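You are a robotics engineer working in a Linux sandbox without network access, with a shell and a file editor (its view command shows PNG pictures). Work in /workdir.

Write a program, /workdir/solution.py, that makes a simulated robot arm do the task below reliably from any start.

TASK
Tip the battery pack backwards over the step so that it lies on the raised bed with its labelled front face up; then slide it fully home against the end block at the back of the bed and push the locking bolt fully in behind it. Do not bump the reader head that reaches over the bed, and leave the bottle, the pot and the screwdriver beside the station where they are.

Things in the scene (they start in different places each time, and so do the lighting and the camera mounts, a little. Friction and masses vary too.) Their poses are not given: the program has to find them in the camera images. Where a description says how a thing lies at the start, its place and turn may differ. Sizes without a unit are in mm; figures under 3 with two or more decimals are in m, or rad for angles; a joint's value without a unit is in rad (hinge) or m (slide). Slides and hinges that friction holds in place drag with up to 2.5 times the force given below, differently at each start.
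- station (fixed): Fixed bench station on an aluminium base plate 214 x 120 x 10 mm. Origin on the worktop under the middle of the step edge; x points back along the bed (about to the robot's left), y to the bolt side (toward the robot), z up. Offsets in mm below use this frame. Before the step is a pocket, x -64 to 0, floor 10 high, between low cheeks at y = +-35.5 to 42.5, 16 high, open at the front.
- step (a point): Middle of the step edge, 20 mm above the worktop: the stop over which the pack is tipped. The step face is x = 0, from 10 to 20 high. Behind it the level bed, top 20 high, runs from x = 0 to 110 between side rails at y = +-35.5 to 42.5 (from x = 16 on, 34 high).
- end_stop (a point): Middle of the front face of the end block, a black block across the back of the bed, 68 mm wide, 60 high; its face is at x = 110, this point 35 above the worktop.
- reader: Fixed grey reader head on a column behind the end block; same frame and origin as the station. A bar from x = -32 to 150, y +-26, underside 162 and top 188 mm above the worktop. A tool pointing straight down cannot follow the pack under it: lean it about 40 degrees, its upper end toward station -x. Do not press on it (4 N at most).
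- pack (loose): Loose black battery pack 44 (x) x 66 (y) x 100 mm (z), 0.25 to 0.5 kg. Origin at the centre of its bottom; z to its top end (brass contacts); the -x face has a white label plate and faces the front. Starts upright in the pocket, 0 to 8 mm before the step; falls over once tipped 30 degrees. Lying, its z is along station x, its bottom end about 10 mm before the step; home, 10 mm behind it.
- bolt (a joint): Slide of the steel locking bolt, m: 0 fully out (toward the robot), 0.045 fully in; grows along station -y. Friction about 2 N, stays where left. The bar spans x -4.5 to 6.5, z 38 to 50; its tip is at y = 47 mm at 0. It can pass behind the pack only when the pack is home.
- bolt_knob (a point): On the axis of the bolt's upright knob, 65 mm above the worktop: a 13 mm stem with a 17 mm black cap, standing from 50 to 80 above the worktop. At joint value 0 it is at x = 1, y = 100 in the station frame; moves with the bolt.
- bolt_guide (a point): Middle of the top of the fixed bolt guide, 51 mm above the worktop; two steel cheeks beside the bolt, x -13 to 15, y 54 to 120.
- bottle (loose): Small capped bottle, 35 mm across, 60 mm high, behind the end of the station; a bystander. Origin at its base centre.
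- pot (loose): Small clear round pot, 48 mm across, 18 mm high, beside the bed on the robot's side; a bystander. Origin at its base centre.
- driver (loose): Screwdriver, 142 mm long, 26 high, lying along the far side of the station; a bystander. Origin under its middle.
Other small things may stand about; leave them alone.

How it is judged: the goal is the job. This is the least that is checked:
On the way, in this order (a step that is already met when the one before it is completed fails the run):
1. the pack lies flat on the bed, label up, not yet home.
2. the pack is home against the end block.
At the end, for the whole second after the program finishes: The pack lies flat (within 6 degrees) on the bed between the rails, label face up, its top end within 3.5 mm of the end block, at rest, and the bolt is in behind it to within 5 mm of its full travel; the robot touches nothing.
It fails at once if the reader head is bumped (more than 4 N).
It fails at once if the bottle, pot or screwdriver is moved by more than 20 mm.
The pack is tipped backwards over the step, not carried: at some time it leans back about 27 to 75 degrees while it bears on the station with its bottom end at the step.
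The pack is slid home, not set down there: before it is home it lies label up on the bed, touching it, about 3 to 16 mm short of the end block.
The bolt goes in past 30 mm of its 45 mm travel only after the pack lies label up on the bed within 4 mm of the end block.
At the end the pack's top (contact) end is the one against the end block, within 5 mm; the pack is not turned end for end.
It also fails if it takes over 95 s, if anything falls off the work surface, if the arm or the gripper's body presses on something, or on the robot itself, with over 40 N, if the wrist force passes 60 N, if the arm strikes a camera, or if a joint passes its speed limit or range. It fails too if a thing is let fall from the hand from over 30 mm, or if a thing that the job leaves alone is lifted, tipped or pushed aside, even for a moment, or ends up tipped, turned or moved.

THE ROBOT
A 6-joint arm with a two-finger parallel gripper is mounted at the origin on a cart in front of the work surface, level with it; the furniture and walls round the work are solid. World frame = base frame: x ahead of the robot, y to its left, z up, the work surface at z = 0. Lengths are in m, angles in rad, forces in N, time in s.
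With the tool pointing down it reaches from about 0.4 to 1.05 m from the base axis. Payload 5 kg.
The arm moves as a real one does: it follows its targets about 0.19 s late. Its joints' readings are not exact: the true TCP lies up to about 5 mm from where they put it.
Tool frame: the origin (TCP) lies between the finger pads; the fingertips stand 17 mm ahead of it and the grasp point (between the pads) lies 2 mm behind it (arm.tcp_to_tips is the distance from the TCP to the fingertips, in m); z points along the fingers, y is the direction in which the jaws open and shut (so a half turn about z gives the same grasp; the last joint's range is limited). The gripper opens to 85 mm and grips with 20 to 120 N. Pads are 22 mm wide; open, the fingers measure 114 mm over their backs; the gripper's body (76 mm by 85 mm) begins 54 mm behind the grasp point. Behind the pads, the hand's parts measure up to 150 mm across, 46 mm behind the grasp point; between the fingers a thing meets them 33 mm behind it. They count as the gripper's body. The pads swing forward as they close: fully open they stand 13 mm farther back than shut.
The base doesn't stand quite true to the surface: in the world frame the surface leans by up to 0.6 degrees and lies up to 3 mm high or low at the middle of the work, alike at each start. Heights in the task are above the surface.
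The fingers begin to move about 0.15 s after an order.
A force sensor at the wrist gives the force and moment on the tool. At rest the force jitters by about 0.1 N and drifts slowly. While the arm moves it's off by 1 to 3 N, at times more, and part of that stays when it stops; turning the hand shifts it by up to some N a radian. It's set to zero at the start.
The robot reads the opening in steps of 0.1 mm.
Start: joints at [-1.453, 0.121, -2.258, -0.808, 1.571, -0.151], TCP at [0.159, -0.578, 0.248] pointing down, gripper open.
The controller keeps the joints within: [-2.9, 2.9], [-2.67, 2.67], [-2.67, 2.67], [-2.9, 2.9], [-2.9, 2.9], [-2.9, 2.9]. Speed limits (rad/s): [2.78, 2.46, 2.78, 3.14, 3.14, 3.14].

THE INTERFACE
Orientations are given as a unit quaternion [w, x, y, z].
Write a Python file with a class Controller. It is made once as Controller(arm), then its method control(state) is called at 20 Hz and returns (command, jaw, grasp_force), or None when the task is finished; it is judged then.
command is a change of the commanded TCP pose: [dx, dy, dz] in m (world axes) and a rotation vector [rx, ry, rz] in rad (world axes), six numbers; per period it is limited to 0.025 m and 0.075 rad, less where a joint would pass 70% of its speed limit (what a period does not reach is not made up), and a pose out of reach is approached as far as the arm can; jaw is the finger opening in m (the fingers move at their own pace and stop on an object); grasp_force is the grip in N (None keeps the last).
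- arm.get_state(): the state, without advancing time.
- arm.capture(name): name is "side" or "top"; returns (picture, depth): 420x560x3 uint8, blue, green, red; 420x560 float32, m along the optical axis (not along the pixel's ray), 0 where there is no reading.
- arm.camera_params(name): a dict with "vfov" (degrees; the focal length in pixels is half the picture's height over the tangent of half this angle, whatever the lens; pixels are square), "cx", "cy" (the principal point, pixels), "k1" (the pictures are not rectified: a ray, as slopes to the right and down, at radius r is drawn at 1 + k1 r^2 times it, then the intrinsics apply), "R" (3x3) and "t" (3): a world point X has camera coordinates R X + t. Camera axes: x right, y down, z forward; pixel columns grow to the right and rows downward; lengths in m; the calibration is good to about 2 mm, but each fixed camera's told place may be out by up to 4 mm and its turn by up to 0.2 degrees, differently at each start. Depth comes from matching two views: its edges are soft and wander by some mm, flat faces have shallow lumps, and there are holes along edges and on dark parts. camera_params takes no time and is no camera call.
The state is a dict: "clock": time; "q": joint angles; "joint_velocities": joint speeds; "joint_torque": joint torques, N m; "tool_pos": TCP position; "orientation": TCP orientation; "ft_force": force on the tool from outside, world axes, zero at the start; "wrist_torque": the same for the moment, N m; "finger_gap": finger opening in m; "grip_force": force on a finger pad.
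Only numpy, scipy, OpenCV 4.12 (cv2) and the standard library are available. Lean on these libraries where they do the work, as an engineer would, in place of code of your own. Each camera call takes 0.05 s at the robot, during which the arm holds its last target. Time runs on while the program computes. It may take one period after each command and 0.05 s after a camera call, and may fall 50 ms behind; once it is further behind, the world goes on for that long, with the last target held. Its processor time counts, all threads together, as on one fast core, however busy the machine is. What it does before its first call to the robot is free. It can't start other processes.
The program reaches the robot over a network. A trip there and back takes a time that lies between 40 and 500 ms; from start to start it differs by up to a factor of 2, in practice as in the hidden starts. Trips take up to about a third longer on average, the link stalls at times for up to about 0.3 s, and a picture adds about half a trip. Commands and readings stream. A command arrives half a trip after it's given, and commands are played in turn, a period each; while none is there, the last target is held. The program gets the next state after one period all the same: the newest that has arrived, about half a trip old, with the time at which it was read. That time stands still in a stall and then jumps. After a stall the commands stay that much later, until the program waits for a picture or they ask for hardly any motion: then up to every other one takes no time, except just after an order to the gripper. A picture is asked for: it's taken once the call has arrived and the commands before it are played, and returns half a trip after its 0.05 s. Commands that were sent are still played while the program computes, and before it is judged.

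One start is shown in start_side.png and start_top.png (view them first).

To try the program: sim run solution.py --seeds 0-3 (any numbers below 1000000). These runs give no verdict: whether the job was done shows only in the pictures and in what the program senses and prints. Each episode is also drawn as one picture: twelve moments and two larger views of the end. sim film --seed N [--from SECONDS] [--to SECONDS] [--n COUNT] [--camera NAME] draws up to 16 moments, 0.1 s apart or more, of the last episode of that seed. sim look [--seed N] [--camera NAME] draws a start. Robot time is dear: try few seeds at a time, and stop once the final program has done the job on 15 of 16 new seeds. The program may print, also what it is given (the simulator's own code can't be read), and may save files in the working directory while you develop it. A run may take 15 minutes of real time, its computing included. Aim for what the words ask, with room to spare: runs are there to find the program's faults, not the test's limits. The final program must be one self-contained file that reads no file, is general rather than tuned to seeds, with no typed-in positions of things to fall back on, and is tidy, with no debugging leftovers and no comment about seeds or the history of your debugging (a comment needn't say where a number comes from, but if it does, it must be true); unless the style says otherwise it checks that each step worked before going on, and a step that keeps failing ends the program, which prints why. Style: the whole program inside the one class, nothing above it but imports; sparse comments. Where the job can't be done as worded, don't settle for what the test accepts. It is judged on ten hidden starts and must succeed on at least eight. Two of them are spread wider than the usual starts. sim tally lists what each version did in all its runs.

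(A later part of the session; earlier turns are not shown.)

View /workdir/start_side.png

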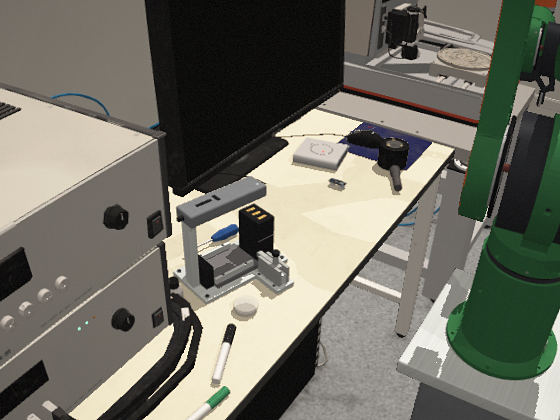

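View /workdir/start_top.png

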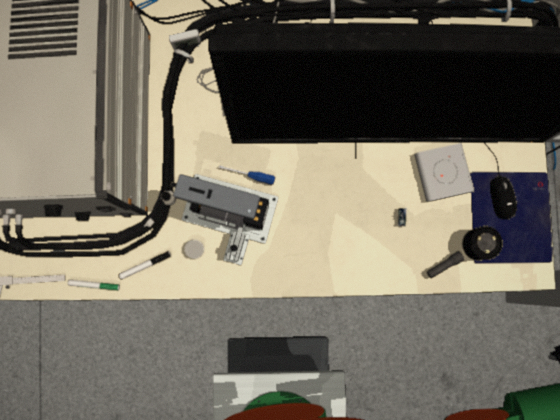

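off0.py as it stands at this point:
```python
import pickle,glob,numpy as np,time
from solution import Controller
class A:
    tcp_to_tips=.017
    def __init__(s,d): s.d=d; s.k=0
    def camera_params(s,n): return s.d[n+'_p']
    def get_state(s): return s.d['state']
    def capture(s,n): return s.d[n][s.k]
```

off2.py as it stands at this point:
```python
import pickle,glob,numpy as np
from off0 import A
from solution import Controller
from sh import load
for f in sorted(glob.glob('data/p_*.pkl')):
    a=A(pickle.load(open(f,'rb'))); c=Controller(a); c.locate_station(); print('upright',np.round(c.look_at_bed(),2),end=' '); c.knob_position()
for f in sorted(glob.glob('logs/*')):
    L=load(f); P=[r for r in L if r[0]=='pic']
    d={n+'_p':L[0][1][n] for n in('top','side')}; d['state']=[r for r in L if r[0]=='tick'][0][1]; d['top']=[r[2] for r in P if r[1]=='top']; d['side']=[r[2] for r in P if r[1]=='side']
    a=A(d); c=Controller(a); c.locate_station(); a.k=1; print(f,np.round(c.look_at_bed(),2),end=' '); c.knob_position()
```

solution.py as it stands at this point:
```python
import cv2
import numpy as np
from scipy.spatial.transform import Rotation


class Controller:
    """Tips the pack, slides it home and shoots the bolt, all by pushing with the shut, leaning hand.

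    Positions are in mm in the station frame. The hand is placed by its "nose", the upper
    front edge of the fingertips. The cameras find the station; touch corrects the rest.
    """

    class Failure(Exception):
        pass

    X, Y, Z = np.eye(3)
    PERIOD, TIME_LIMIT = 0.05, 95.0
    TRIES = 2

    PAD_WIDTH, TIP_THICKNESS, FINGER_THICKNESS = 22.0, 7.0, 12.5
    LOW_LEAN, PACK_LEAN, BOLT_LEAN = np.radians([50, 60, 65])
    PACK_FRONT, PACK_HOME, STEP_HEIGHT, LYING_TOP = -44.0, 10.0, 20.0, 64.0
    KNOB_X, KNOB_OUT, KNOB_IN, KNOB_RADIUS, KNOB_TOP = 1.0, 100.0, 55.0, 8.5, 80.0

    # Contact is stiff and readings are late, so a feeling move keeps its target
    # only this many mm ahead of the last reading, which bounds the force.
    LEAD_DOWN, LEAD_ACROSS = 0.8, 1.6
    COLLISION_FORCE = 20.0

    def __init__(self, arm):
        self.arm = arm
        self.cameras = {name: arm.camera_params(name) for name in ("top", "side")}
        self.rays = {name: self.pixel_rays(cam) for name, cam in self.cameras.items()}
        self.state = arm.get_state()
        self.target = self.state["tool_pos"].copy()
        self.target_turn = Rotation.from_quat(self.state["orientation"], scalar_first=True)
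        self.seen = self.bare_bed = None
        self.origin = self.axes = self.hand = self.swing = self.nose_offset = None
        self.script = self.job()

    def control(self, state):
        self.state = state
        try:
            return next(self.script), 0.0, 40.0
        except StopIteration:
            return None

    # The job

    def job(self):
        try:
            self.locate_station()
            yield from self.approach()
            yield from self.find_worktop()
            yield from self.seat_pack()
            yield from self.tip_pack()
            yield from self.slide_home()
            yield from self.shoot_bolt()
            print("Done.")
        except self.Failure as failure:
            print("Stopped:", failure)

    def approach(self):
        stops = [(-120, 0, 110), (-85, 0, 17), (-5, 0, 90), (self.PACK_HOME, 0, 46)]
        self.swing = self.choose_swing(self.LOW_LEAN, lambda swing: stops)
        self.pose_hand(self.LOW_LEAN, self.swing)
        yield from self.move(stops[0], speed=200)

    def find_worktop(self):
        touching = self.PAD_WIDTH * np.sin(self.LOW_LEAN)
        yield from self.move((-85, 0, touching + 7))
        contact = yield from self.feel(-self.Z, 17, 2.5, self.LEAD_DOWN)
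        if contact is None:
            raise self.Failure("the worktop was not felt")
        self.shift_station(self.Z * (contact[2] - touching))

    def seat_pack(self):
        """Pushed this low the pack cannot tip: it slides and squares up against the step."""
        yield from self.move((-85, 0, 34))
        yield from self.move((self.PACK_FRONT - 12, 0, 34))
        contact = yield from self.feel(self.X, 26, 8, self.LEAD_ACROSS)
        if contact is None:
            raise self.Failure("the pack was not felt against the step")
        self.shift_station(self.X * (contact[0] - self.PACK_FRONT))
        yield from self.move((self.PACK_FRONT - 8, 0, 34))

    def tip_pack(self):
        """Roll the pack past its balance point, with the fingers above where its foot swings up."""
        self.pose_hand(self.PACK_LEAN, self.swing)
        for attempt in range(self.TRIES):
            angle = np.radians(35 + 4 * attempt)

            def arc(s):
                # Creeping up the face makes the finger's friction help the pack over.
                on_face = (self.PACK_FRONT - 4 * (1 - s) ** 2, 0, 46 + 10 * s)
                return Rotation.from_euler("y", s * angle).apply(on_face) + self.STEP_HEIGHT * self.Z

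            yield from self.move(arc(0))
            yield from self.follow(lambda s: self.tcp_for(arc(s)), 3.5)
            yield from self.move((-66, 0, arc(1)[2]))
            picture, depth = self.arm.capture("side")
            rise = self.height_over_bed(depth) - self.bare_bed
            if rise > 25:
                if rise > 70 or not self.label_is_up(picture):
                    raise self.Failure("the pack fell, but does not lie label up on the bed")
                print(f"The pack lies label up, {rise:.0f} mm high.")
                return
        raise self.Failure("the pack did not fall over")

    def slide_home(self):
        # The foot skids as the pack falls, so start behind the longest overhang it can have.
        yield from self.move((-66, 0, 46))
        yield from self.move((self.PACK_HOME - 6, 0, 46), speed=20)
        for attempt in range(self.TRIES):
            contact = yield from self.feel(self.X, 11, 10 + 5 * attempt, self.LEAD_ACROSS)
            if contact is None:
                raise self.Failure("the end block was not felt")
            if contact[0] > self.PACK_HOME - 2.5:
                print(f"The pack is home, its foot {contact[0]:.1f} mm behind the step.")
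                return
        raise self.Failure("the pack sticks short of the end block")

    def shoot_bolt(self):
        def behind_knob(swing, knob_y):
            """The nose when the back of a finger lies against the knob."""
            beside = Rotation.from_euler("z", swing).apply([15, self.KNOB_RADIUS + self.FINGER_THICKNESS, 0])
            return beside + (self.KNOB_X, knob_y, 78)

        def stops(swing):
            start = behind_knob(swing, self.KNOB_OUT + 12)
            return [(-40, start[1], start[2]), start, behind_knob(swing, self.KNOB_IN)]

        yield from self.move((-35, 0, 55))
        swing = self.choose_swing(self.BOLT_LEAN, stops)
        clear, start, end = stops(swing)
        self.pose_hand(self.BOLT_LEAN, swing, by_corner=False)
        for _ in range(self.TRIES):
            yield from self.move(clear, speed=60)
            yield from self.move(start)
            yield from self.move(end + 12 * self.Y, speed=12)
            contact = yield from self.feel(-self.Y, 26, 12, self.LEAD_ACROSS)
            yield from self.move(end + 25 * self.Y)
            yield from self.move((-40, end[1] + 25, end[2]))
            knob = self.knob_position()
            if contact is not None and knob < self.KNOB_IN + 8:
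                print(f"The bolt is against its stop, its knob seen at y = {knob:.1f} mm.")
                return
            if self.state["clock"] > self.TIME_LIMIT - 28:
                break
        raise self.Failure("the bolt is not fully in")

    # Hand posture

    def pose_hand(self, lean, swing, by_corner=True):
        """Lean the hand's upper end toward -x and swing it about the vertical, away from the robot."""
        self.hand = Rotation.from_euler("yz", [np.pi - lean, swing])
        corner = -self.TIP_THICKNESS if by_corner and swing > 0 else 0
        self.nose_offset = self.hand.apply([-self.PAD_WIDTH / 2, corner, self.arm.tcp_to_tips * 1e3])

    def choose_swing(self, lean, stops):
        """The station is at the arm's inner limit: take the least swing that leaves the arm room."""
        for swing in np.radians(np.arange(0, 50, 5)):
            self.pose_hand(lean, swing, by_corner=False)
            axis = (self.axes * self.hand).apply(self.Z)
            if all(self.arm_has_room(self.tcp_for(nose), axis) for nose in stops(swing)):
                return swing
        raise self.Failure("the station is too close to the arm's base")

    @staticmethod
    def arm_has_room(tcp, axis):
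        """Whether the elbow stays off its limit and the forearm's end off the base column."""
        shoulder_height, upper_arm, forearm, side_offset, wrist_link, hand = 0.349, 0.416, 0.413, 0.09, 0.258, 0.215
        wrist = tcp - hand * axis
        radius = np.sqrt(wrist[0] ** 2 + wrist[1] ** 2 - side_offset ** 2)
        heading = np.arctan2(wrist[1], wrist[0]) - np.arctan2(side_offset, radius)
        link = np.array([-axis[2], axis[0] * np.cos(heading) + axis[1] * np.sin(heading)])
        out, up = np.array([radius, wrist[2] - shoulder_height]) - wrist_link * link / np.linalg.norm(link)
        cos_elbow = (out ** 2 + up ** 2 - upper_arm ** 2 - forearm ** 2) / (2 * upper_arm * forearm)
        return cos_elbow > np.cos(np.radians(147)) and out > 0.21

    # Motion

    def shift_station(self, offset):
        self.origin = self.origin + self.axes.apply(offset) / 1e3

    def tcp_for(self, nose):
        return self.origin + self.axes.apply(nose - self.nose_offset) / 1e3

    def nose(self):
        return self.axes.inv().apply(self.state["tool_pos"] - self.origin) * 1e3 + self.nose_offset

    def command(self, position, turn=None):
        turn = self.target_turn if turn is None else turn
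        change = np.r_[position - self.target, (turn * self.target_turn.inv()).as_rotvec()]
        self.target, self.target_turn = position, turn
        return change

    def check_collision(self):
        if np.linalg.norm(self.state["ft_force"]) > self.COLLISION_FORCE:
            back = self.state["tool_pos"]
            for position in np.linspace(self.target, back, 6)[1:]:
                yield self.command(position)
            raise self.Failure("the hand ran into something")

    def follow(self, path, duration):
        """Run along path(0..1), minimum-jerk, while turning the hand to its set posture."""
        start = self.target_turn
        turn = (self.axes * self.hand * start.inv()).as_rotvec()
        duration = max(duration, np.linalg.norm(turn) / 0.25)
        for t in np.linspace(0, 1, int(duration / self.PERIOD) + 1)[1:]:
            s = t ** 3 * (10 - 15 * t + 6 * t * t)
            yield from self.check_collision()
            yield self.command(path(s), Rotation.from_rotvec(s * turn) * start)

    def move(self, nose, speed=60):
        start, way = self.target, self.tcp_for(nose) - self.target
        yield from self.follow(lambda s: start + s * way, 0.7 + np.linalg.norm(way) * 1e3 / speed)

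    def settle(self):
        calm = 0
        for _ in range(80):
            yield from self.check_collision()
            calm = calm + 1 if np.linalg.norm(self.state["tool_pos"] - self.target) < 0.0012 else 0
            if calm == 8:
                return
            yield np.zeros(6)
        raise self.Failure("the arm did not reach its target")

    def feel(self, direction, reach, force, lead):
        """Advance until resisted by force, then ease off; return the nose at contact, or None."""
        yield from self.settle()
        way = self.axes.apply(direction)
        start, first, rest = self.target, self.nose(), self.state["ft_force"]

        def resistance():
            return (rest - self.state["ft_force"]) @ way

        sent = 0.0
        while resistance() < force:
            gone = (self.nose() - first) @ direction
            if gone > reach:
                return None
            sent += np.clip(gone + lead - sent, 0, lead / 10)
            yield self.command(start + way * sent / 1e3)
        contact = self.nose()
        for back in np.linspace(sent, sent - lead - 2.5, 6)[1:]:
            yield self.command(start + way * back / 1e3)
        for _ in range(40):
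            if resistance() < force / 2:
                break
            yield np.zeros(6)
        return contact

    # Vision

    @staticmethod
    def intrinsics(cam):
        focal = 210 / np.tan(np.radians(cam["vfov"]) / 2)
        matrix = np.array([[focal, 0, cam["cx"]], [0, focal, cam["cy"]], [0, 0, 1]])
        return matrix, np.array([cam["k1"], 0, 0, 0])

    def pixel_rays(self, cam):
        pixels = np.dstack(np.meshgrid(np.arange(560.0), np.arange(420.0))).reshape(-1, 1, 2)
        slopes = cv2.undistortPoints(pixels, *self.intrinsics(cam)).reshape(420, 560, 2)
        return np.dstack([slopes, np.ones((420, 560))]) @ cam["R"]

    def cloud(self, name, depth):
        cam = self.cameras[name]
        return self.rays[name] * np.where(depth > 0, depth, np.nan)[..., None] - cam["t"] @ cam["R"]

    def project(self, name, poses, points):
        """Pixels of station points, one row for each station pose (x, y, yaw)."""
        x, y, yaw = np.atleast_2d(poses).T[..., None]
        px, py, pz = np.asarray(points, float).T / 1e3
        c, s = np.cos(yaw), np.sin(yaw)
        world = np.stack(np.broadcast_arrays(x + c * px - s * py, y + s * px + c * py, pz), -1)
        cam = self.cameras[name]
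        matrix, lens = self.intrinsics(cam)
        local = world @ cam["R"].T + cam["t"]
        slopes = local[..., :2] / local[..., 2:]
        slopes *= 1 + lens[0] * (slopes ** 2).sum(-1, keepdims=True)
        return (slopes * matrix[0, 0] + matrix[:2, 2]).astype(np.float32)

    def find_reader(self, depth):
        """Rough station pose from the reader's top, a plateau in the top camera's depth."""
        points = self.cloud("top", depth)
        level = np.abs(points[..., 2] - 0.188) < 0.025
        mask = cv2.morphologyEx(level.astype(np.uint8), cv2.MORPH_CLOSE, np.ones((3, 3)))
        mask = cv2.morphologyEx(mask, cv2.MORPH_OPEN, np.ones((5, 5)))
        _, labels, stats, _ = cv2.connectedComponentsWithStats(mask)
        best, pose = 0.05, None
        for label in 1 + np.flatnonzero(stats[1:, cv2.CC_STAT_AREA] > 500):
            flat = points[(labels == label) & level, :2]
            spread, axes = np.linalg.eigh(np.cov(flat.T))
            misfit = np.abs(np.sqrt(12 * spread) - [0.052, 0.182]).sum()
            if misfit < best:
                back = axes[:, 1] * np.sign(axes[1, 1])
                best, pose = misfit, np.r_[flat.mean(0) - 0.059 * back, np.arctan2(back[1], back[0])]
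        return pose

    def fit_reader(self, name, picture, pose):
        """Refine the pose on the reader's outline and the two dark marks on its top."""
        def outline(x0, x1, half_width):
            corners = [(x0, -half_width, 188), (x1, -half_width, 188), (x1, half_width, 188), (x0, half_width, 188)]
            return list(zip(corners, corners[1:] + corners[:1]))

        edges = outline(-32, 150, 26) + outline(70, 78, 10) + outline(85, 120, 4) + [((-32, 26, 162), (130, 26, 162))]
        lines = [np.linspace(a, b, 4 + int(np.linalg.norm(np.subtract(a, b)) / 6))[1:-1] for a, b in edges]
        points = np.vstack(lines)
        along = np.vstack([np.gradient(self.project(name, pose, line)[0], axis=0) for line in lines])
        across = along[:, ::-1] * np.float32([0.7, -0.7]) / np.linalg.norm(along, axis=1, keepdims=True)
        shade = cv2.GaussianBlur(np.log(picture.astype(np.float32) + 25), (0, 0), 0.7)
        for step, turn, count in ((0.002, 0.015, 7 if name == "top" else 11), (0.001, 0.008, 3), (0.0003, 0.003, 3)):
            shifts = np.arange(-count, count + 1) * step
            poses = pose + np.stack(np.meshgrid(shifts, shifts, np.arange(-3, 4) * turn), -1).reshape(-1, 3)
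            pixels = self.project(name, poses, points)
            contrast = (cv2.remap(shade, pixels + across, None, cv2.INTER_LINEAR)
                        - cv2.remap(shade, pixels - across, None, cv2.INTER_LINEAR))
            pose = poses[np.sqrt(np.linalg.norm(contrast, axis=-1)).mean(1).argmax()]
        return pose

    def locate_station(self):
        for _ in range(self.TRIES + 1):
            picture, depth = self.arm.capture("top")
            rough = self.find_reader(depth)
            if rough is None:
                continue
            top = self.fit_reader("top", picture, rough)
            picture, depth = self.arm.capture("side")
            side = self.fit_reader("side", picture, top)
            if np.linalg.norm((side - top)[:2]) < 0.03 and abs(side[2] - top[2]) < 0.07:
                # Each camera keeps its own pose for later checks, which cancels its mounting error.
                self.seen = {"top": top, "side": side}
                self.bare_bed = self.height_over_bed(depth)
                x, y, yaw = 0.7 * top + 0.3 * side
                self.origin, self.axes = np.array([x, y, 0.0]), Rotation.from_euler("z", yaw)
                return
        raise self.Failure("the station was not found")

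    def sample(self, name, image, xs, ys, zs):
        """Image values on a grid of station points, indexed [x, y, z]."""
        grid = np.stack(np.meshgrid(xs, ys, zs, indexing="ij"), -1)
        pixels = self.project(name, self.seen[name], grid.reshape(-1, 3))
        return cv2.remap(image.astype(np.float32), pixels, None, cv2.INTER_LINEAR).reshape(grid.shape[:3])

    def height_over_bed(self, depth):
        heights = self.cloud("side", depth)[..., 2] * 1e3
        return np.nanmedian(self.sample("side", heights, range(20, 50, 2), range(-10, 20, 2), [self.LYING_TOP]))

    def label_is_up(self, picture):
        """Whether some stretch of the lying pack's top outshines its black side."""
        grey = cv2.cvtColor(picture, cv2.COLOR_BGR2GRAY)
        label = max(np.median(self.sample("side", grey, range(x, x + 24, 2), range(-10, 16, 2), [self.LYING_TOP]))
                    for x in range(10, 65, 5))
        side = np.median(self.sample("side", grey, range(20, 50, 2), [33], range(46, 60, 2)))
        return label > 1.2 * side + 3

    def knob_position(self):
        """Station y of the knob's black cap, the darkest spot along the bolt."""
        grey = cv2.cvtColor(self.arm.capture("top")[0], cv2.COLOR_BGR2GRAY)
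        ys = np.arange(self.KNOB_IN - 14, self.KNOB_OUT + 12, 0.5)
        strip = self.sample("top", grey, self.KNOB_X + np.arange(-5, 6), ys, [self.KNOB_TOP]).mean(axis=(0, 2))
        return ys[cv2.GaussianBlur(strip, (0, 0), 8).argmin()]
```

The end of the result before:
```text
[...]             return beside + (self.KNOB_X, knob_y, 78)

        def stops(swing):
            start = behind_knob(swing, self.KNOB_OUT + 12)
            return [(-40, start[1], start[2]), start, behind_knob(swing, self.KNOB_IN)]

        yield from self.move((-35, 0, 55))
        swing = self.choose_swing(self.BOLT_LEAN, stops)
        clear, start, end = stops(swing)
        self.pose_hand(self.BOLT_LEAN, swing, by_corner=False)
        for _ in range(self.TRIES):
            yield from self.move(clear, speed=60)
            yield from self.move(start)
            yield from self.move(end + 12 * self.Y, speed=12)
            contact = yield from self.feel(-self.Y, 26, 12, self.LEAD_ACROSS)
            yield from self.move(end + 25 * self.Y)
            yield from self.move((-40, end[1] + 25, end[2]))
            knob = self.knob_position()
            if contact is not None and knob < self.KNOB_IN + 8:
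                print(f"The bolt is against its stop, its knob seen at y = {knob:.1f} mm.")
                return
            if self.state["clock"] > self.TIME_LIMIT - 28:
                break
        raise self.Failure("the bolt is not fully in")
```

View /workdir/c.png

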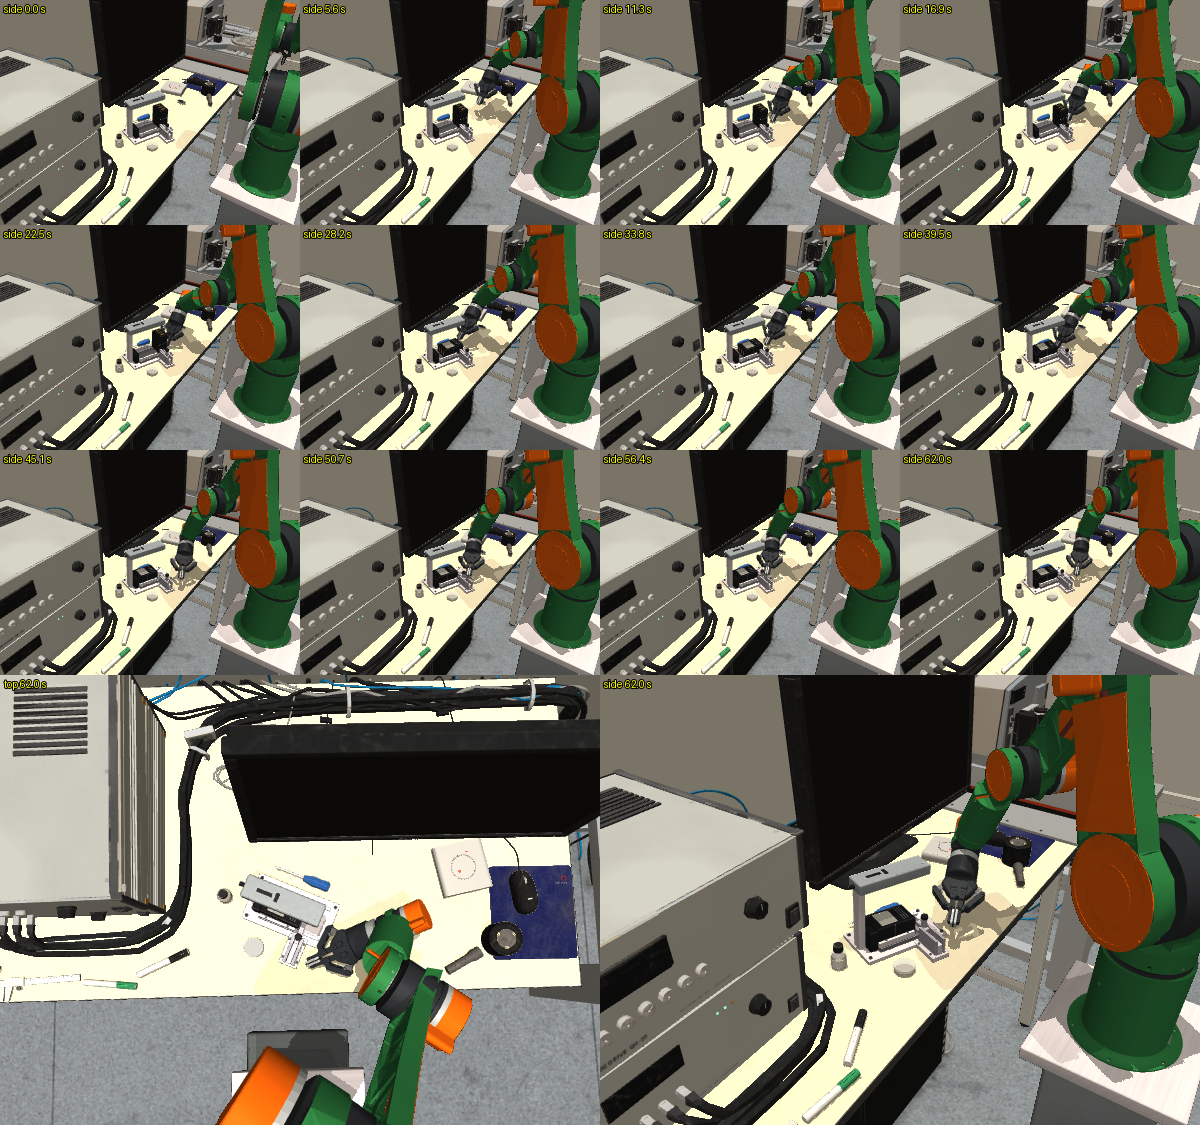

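```bash
cd /workdir; python3 - <<'E'
s=open('solution.py').read()
s=s.replace('print(f"The pack lies label up, {rise:.0f} mm high.")','print("The pack lies label up on the bed.")')
s=s.replace("the pack cannot tip:","the pack does not tip:").replace("self.move(clear, speed=60)","self.move(clear)")
s=s.replace("forearm's end off the base column.","forearm's end off the base column (lengths in m).")
open('solution.py','w').write(s)
E
sim run solution.py --seeds 1000-1007
```

```text
seed 1000: ran (65.49 s, 0.12 s of it while the program computed)
  peaks (forces smoothed over 0.04 s; joint_speed as a share of its limit): {'wrist_N': 36.2, 'joint_speed': 0.17}
  printed:
    The pack lies label up on the bed.
    The pack is home, its foot 10.0 mm behind the step.
    The bolt is against its stop, its knob seen at y = 57.0 mm.
    Done.
seed 1001: ran (65.36 s, 0.11 s of it while the program computed)
  peaks (forces smoothed over 0.04 s; joint_speed as a share of its limit): {'wrist_N': 26.16, 'joint_speed': 0.15}
  printed:
    The pack lies label up on the bed.
    The pack is home, its foot 9.7 mm behind the step.
    The bolt is against its stop, its knob seen at y = 57.5 mm.
    Done.
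seed 1002: ran (68.04 s, 0.13 s of it while the program computed)
  peaks (forces smoothed over 0.04 s; joint_speed as a share of its limit): {'wrist_N': 33.75, 'joint_speed': 0.17}
  printed:
    The pack lies label up on the bed.
    The pack is home, its foot 9.8 mm behind the step.
    The bolt is against its stop, its knob seen at y = 57.5 mm.
    Done.
seed 1003: ran (66.52 s, 0.12 s of it while the program computed)
  peaks (forces smoothed over 0.04 s; joint_speed as a share of its limit): {'wrist_N': 30.96, 'joint_speed': 0.17}
  printed:
    The pack lies label up on the bed.
    The pack is home, its foot 9.8 mm behind the step.
    The bolt is against its stop, its knob seen at y = 58.0 mm.
    Done.
seed 1004: ran (68.33 s, 0.09 s of it while the program computed)
  peaks (forces smoothed over 0.04 s; joint_speed as a share of its limit): {'wrist_N': 35.0, 'joint_speed': 0.17}
  printed:
    The pack lies label up on the bed.
    The pack is home, its foot 9.9 mm behind the step.
    The bolt is against its stop, its knob seen at y = 58.0 mm.
    Done.
seed 1005: ran (71.59 s, 0.06 s of it while the program computed)
  peaks (forces smoothed over 0.04 s; joint_speed as a share of its limit): {'wrist_N': 37.4, 'joint_speed': 0.17}
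  printed:
    The pack lies label up on the bed.
    The pack is home, its foot 10.1 mm behind the step.
    The bolt is against its stop, its knob seen at y = 59.0 mm.
    Done.
seed 1006: ran (70.34 s, 0.05 s of it while the program computed)
  peaks (forces smoothed over 0.04 s; joint_speed as a share of its limit): {'wrist_N': 31.58, 'joint_speed': 0.16}
  printed:
    The pack lies label up on the bed.
    The pack is home, its foot 10.0 mm behind the step.
    The bolt is against its stop, its knob seen at y = 57.0 mm.
    Done.
seed 1007: ran (65.58 s, 0.1 s of it while the program computed)
  peaks (forces smoothed over 0.04 s; joint_speed as a share of its limit): {'wrist_N': 35.56, 'joint_speed': 0.18}
  printed:
    The pack lies label up on the bed.
    The pack is home, its foot 10.2 mm behind the step.
    The bolt is against its stop, its knob seen at y = 57.5 mm.
    Done.
seed 1000 drawn, picture: /workdir/pics/film_33_1000.png
seed 1001 drawn, picture: /workdir/pics/film_33_1001.png
seed 1002 drawn, picture: /workdir/pics/film_33_1002.png
seed 1003 drawn, picture: /workdir/pics/film_33_1003.png
seed 1004 drawn, picture: /workdir/pics/film_33_1004.png
seed 1005 drawn, picture: /workdir/pics/film_33_1005.png
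seed 1006 drawn, picture: /workdir/pics/film_33_1006.png
seed 1007 drawn, picture: /workdir/pics/film_33_1007.png
8 run
```

```bash
cd /workdir; sim run solution.py --seeds 1008-1015 | grep -v drawn
python3 - <<'E'
import cv2,glob,numpy as np
for nm,b in(('e_side',(740,830,980,1030)),('e_top',(170,820,410,1020))):
    T=[cv2.resize(cv2.imread(glob.glob('pics/film_*_%d.png'%s)[0])[b[1]:b[3],b[0]:b[2]],None,fx=2,fy=2,interpolation=cv2.INTER_CUBIC) for s in range(1000,1016)]
    cv2.imwrite(nm+'.png',np.vstack([np.hstack(T[i:i+4]) for i in range(0,16,4)]))
E
sim tally
```

View /workdir/e_side.png

View /workdir/e_top.png

```text
seed 1008: ran (70.18 s, 0.17 s of it while the program computed)
  peaks (forces smoothed over 0.04 s; joint_speed as a share of its limit): {'wrist_N': 33.77, 'joint_speed': 0.17}
  printed:
    The pack lies label up on the bed.
    The pack is home, its foot 10.1 mm behind the step.
    The bolt is against its stop, its knob seen at y = 56.5 mm.
    Done.
seed 1009: ran (61.12 s, 0.07 s of it while the program computed)
  peaks (forces smoothed over 0.04 s; joint_speed as a share of its limit): {'wrist_N': 31.45, 'joint_speed': 0.2}
  printed:
    The pack lies label up on the bed.
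    The pack is home, its foot 9.8 mm behind the step.
    The bolt is against its stop, its knob seen at y = 56.0 mm.
    Done.
seed 1010: ran (67.25 s, 0.12 s of it while the program computed)
  peaks (forces smoothed over 0.04 s; joint_speed as a share of its limit): {'wrist_N': 39.43, 'joint_speed': 0.18}
  printed:
    The pack lies label up on the bed.
    The pack is home, its foot 10.1 mm behind the step.
    The bolt is against its stop, its knob seen at y = 57.5 mm.
    Done.
seed 1011: ran (64.66 s, 0.13 s of it while the program computed)
  peaks (forces smoothed over 0.04 s; joint_speed as a share of its limit): {'wrist_N': 36.73, 'joint_speed': 0.17}
  printed:
    The pack lies label up on the bed.
    The pack is home, its foot 9.6 mm behind the step.
    The bolt is against its stop, its knob seen at y = 58.0 mm.
    Done.
seed 1012: ran (68.93 s, 0.06 s of it while the program computed)
  peaks (forces smoothed over 0.04 s; joint_speed as a share of its limit): {'wrist_N': 34.15, 'joint_speed': 0.18}
  printed:
    The pack lies label up on the bed.
    The pack is home, its foot 10.0 mm behind the step.
    The bolt is against its stop, its knob seen at y = 55.0 mm.
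    Done.
seed 1013: ran (60.71 s, 0.06 s of it while the program computed)
  peaks (forces smoothed over 0.04 s; joint_speed as a share of its limit): {'wrist_N': 33.49, 'joint_speed': 0.17}
  printed:
    The pack lies label up on the bed.
    The pack is home, its foot 10.1 mm behind the step.
    The bolt is against its stop, its knob seen at y = 57.5 mm.
    Done.
seed 1014: ran (67.2 s, 0.07 s of it while the program computed)
  peaks (forces smoothed over 0.04 s; joint_speed as a share of its limit): {'wrist_N': 29.48, 'joint_speed': 0.16}
  printed:
    The pack lies label up on the bed.
    The pack is home, its foot 10.0 mm behind the step.
    The bolt is against its stop, its knob seen at y = 57.5 mm.
    Done.
seed 1015: ran (74.58 s, 0.1 s of it while the program computed)
  peaks (forces smoothed over 0.04 s; joint_speed as a share of its limit): {'wrist_N': 29.99, 'joint_speed': 0.22}
  printed:
    The pack lies label up on the bed.
    The pack is home, its foot 9.9 mm behind the step.
    The bolt is against its stop, its knob seen at y = 57.5 mm.
    Done.
8 run
version 1, probe.py: 12 runs, on seeds 0-11; peak wrist force 0 N, highest fall 0 mm, largest shift of a thing to be left alone 0 mm
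version 2, dev.py: 1 runs, on seeds 0; peak wrist force 42 N, highest fall 0 mm, largest shift of a thing to be left alone 0 mm
version 3, dev.py: 2 runs, on seeds 0-1; peak wrist force 65 N, highest fall 2 mm, largest shift of a thing to be left alone 0 mm
version 4, dev.py: 2 runs, on seeds 0-1; peak wrist force 46 N, highest fall 0 mm, largest shift of a thing to be left alone 0 mm
version 5, dev.py: 6 runs, on seeds 2-7; peak wrist force 35 N, highest fall 1 mm, largest shift of a thing to be left alone 0 mm
version 6, swing.py: 2 runs, on seeds 4,7; peak wrist force 30 N, highest fall 1 mm, largest shift of a thing to be left alone 0 mm
version 7, solution.py as it stands: 16 runs, on seeds 1000-1015; peak wrist force 39 N, highest fall 1 mm, largest shift of a thing to be left alone 0 mm
```

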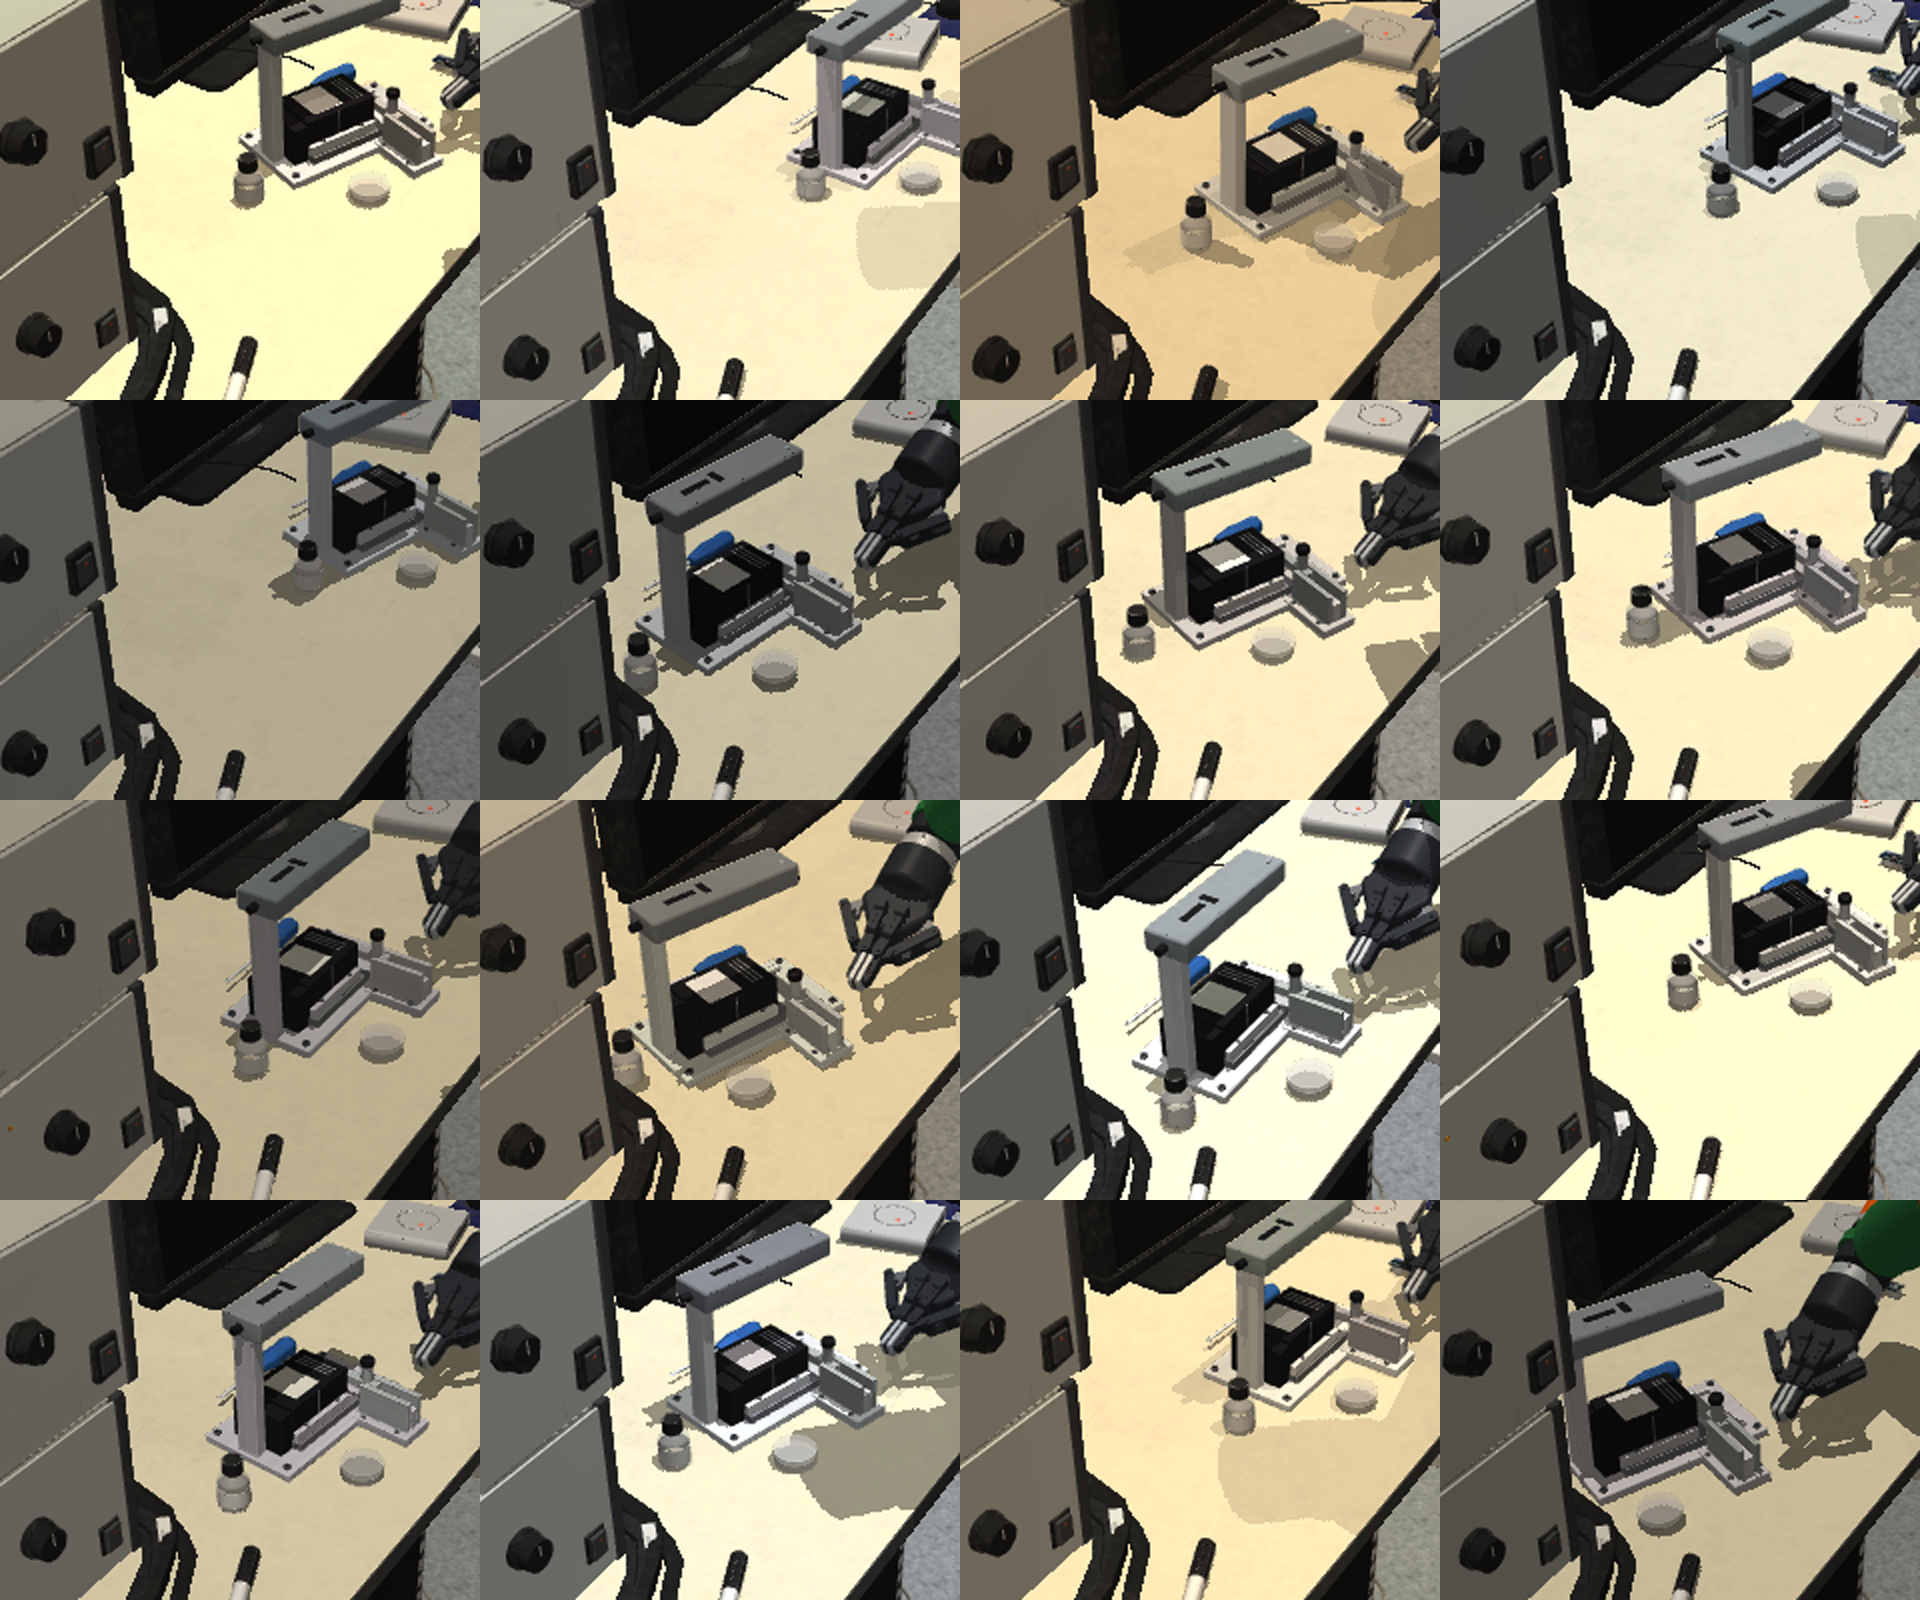

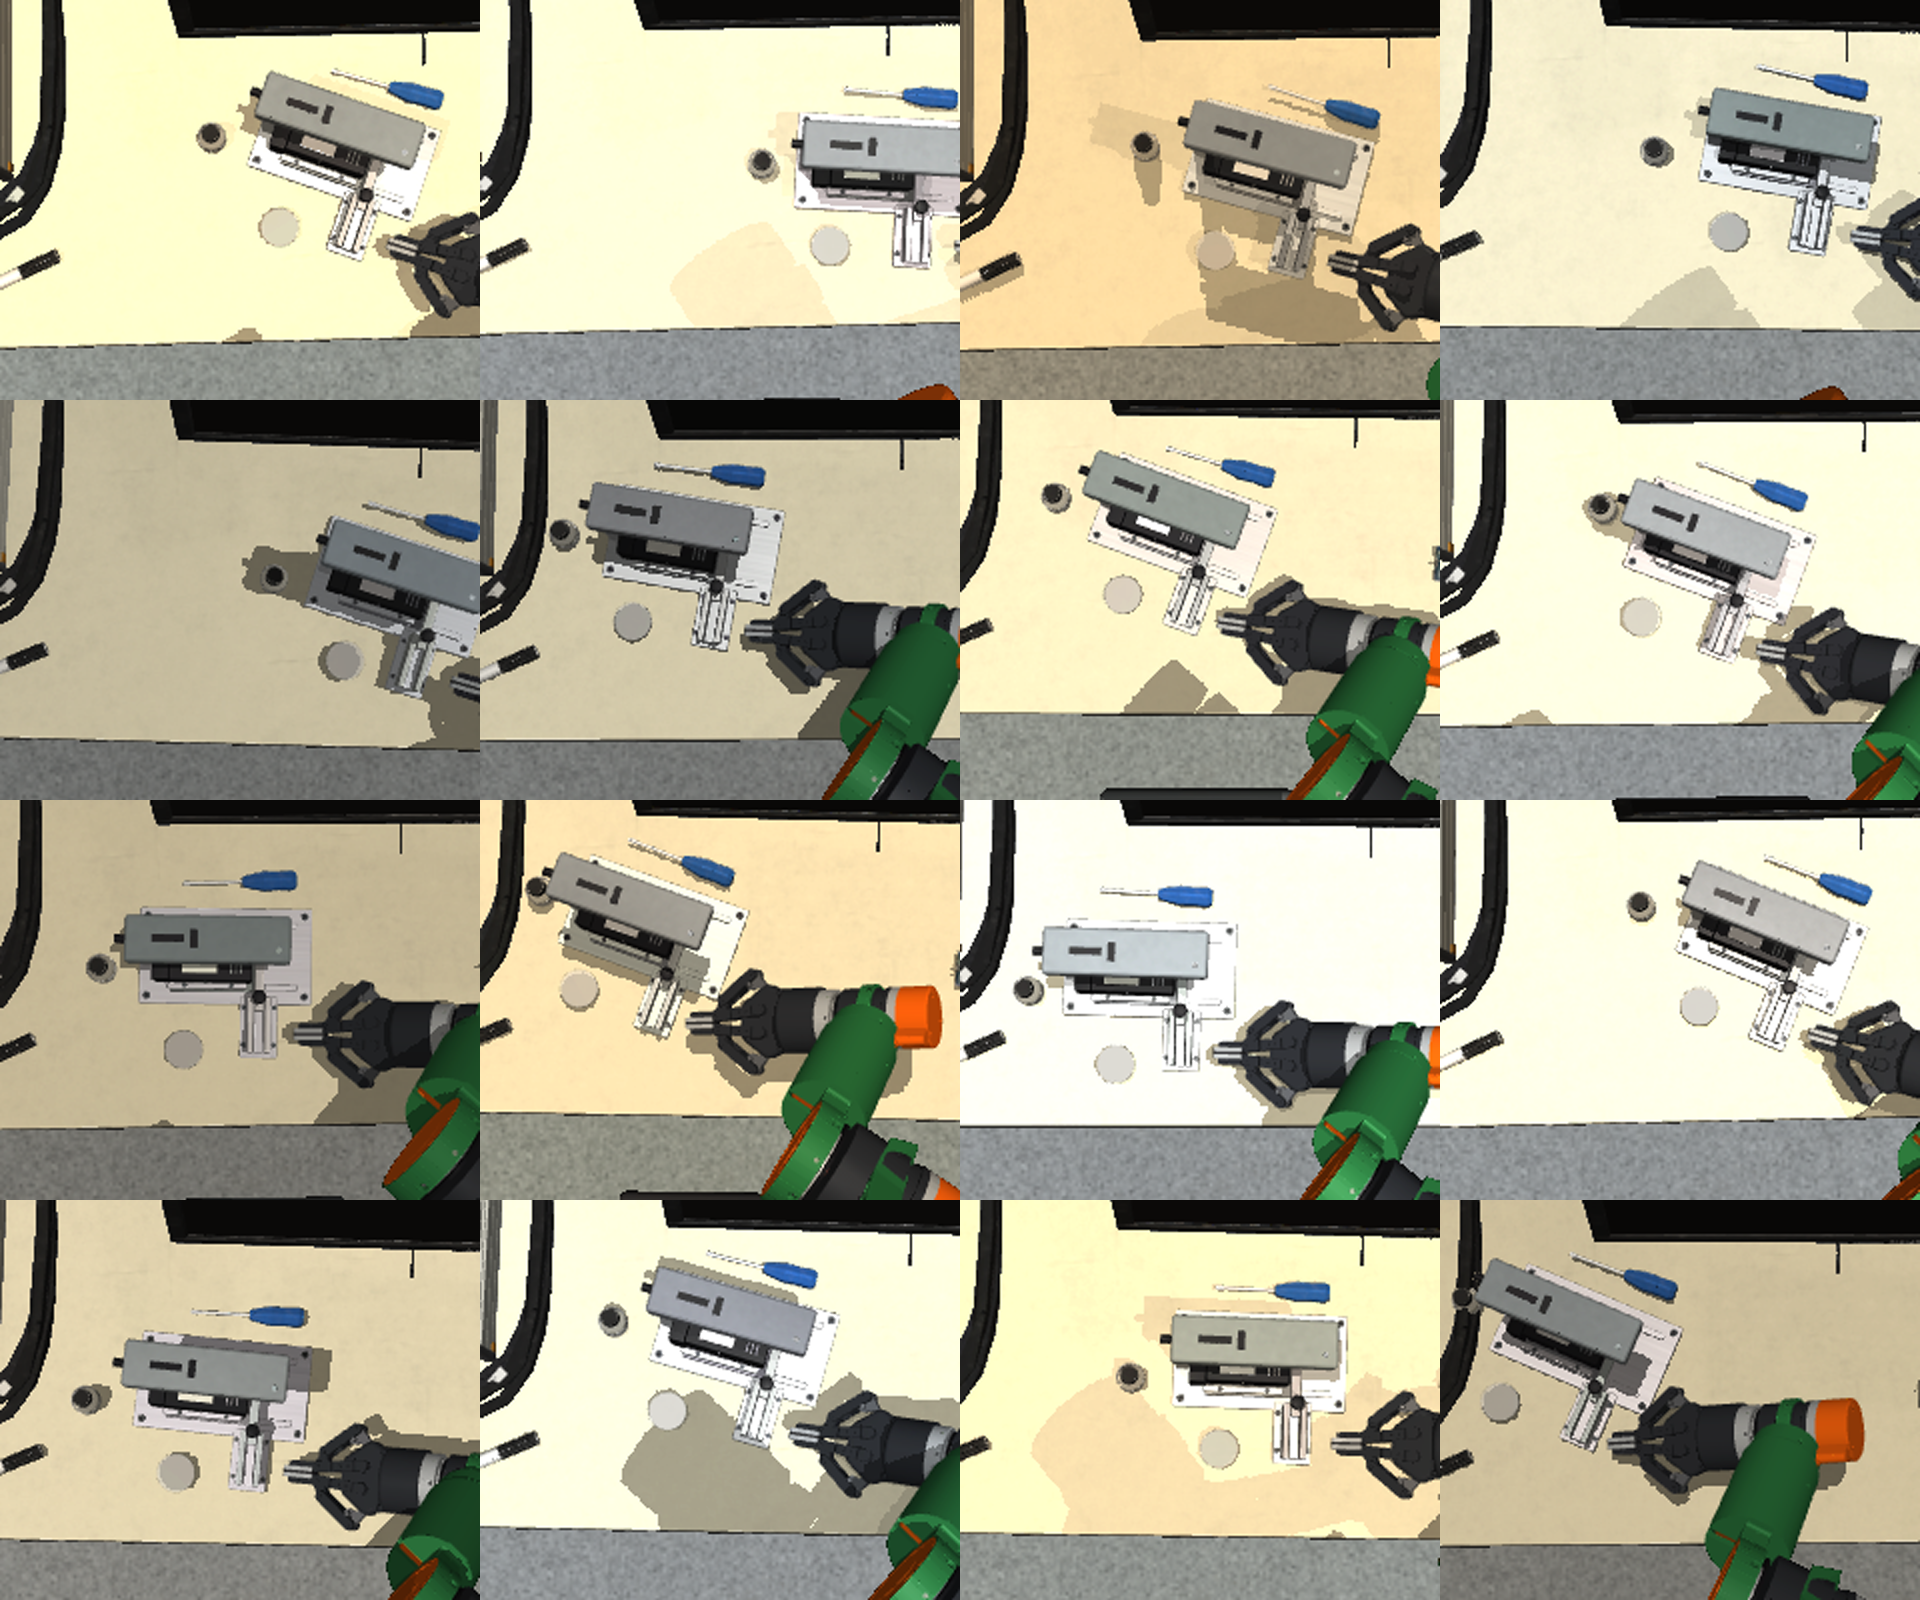

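```bash
cd /workdir; cat > occ.py <<'E'
import pickle,glob,numpy as np
from off0 import A
from solution import Controller
for cut in(130,100,70):
    out=[]
    for f in sorted(glob.glob('data/p_*.pkl')):
        d=pickle.load(open(f,'rb')); c=Controller(A(d)); c.locate_station(); o=c.origin.copy()
        u=int(c.project('side',c.seen['side'],[(cut,0,188)])[0,0,0]); im=d['side'][0][0].copy(); im[:,:u]=(105,110,112); im[:,u-5:u]=30
        d['side'][0]=(im,d['side'][0][1])
        try: c.locate_station(); out.append(round(float(np.linalg.norm(c.origin-o)*1e3),1))
        except c.Failure: out.append('X')
    print('hidden beyond x =',cut,out)
E
python3 occ.py; sed -n '150,400p' solution.py | grep -n -i -E "print|seed"; sim tally | tail -1
```

```text
hidden beyond x = 130 [0.3, 0.3, 0.2, 0.1, 0.1, 0.3, 0.1, 0.2, 0.1, 0.0, 0.4, 0.2]
hidden beyond x = 100 [0.2, 0.2, 0.3, 0.4, 0.2, 0.4, 0.2, 0.4, 0.4, 0.1, 0.2, 0.4]
hidden beyond x = 70 [0.4, 0.0, 0.1, 0.1, 0.2, 0.4, 0.0, 0.1, 0.0, 0.5, 0.4, 0.4]
version 7, solution.py as it stands: 16 runs, on seeds 1000-1015; peak wrist force 39 N, highest fall 1 mm, largest shift of a thing to be left alone 0 mm
```

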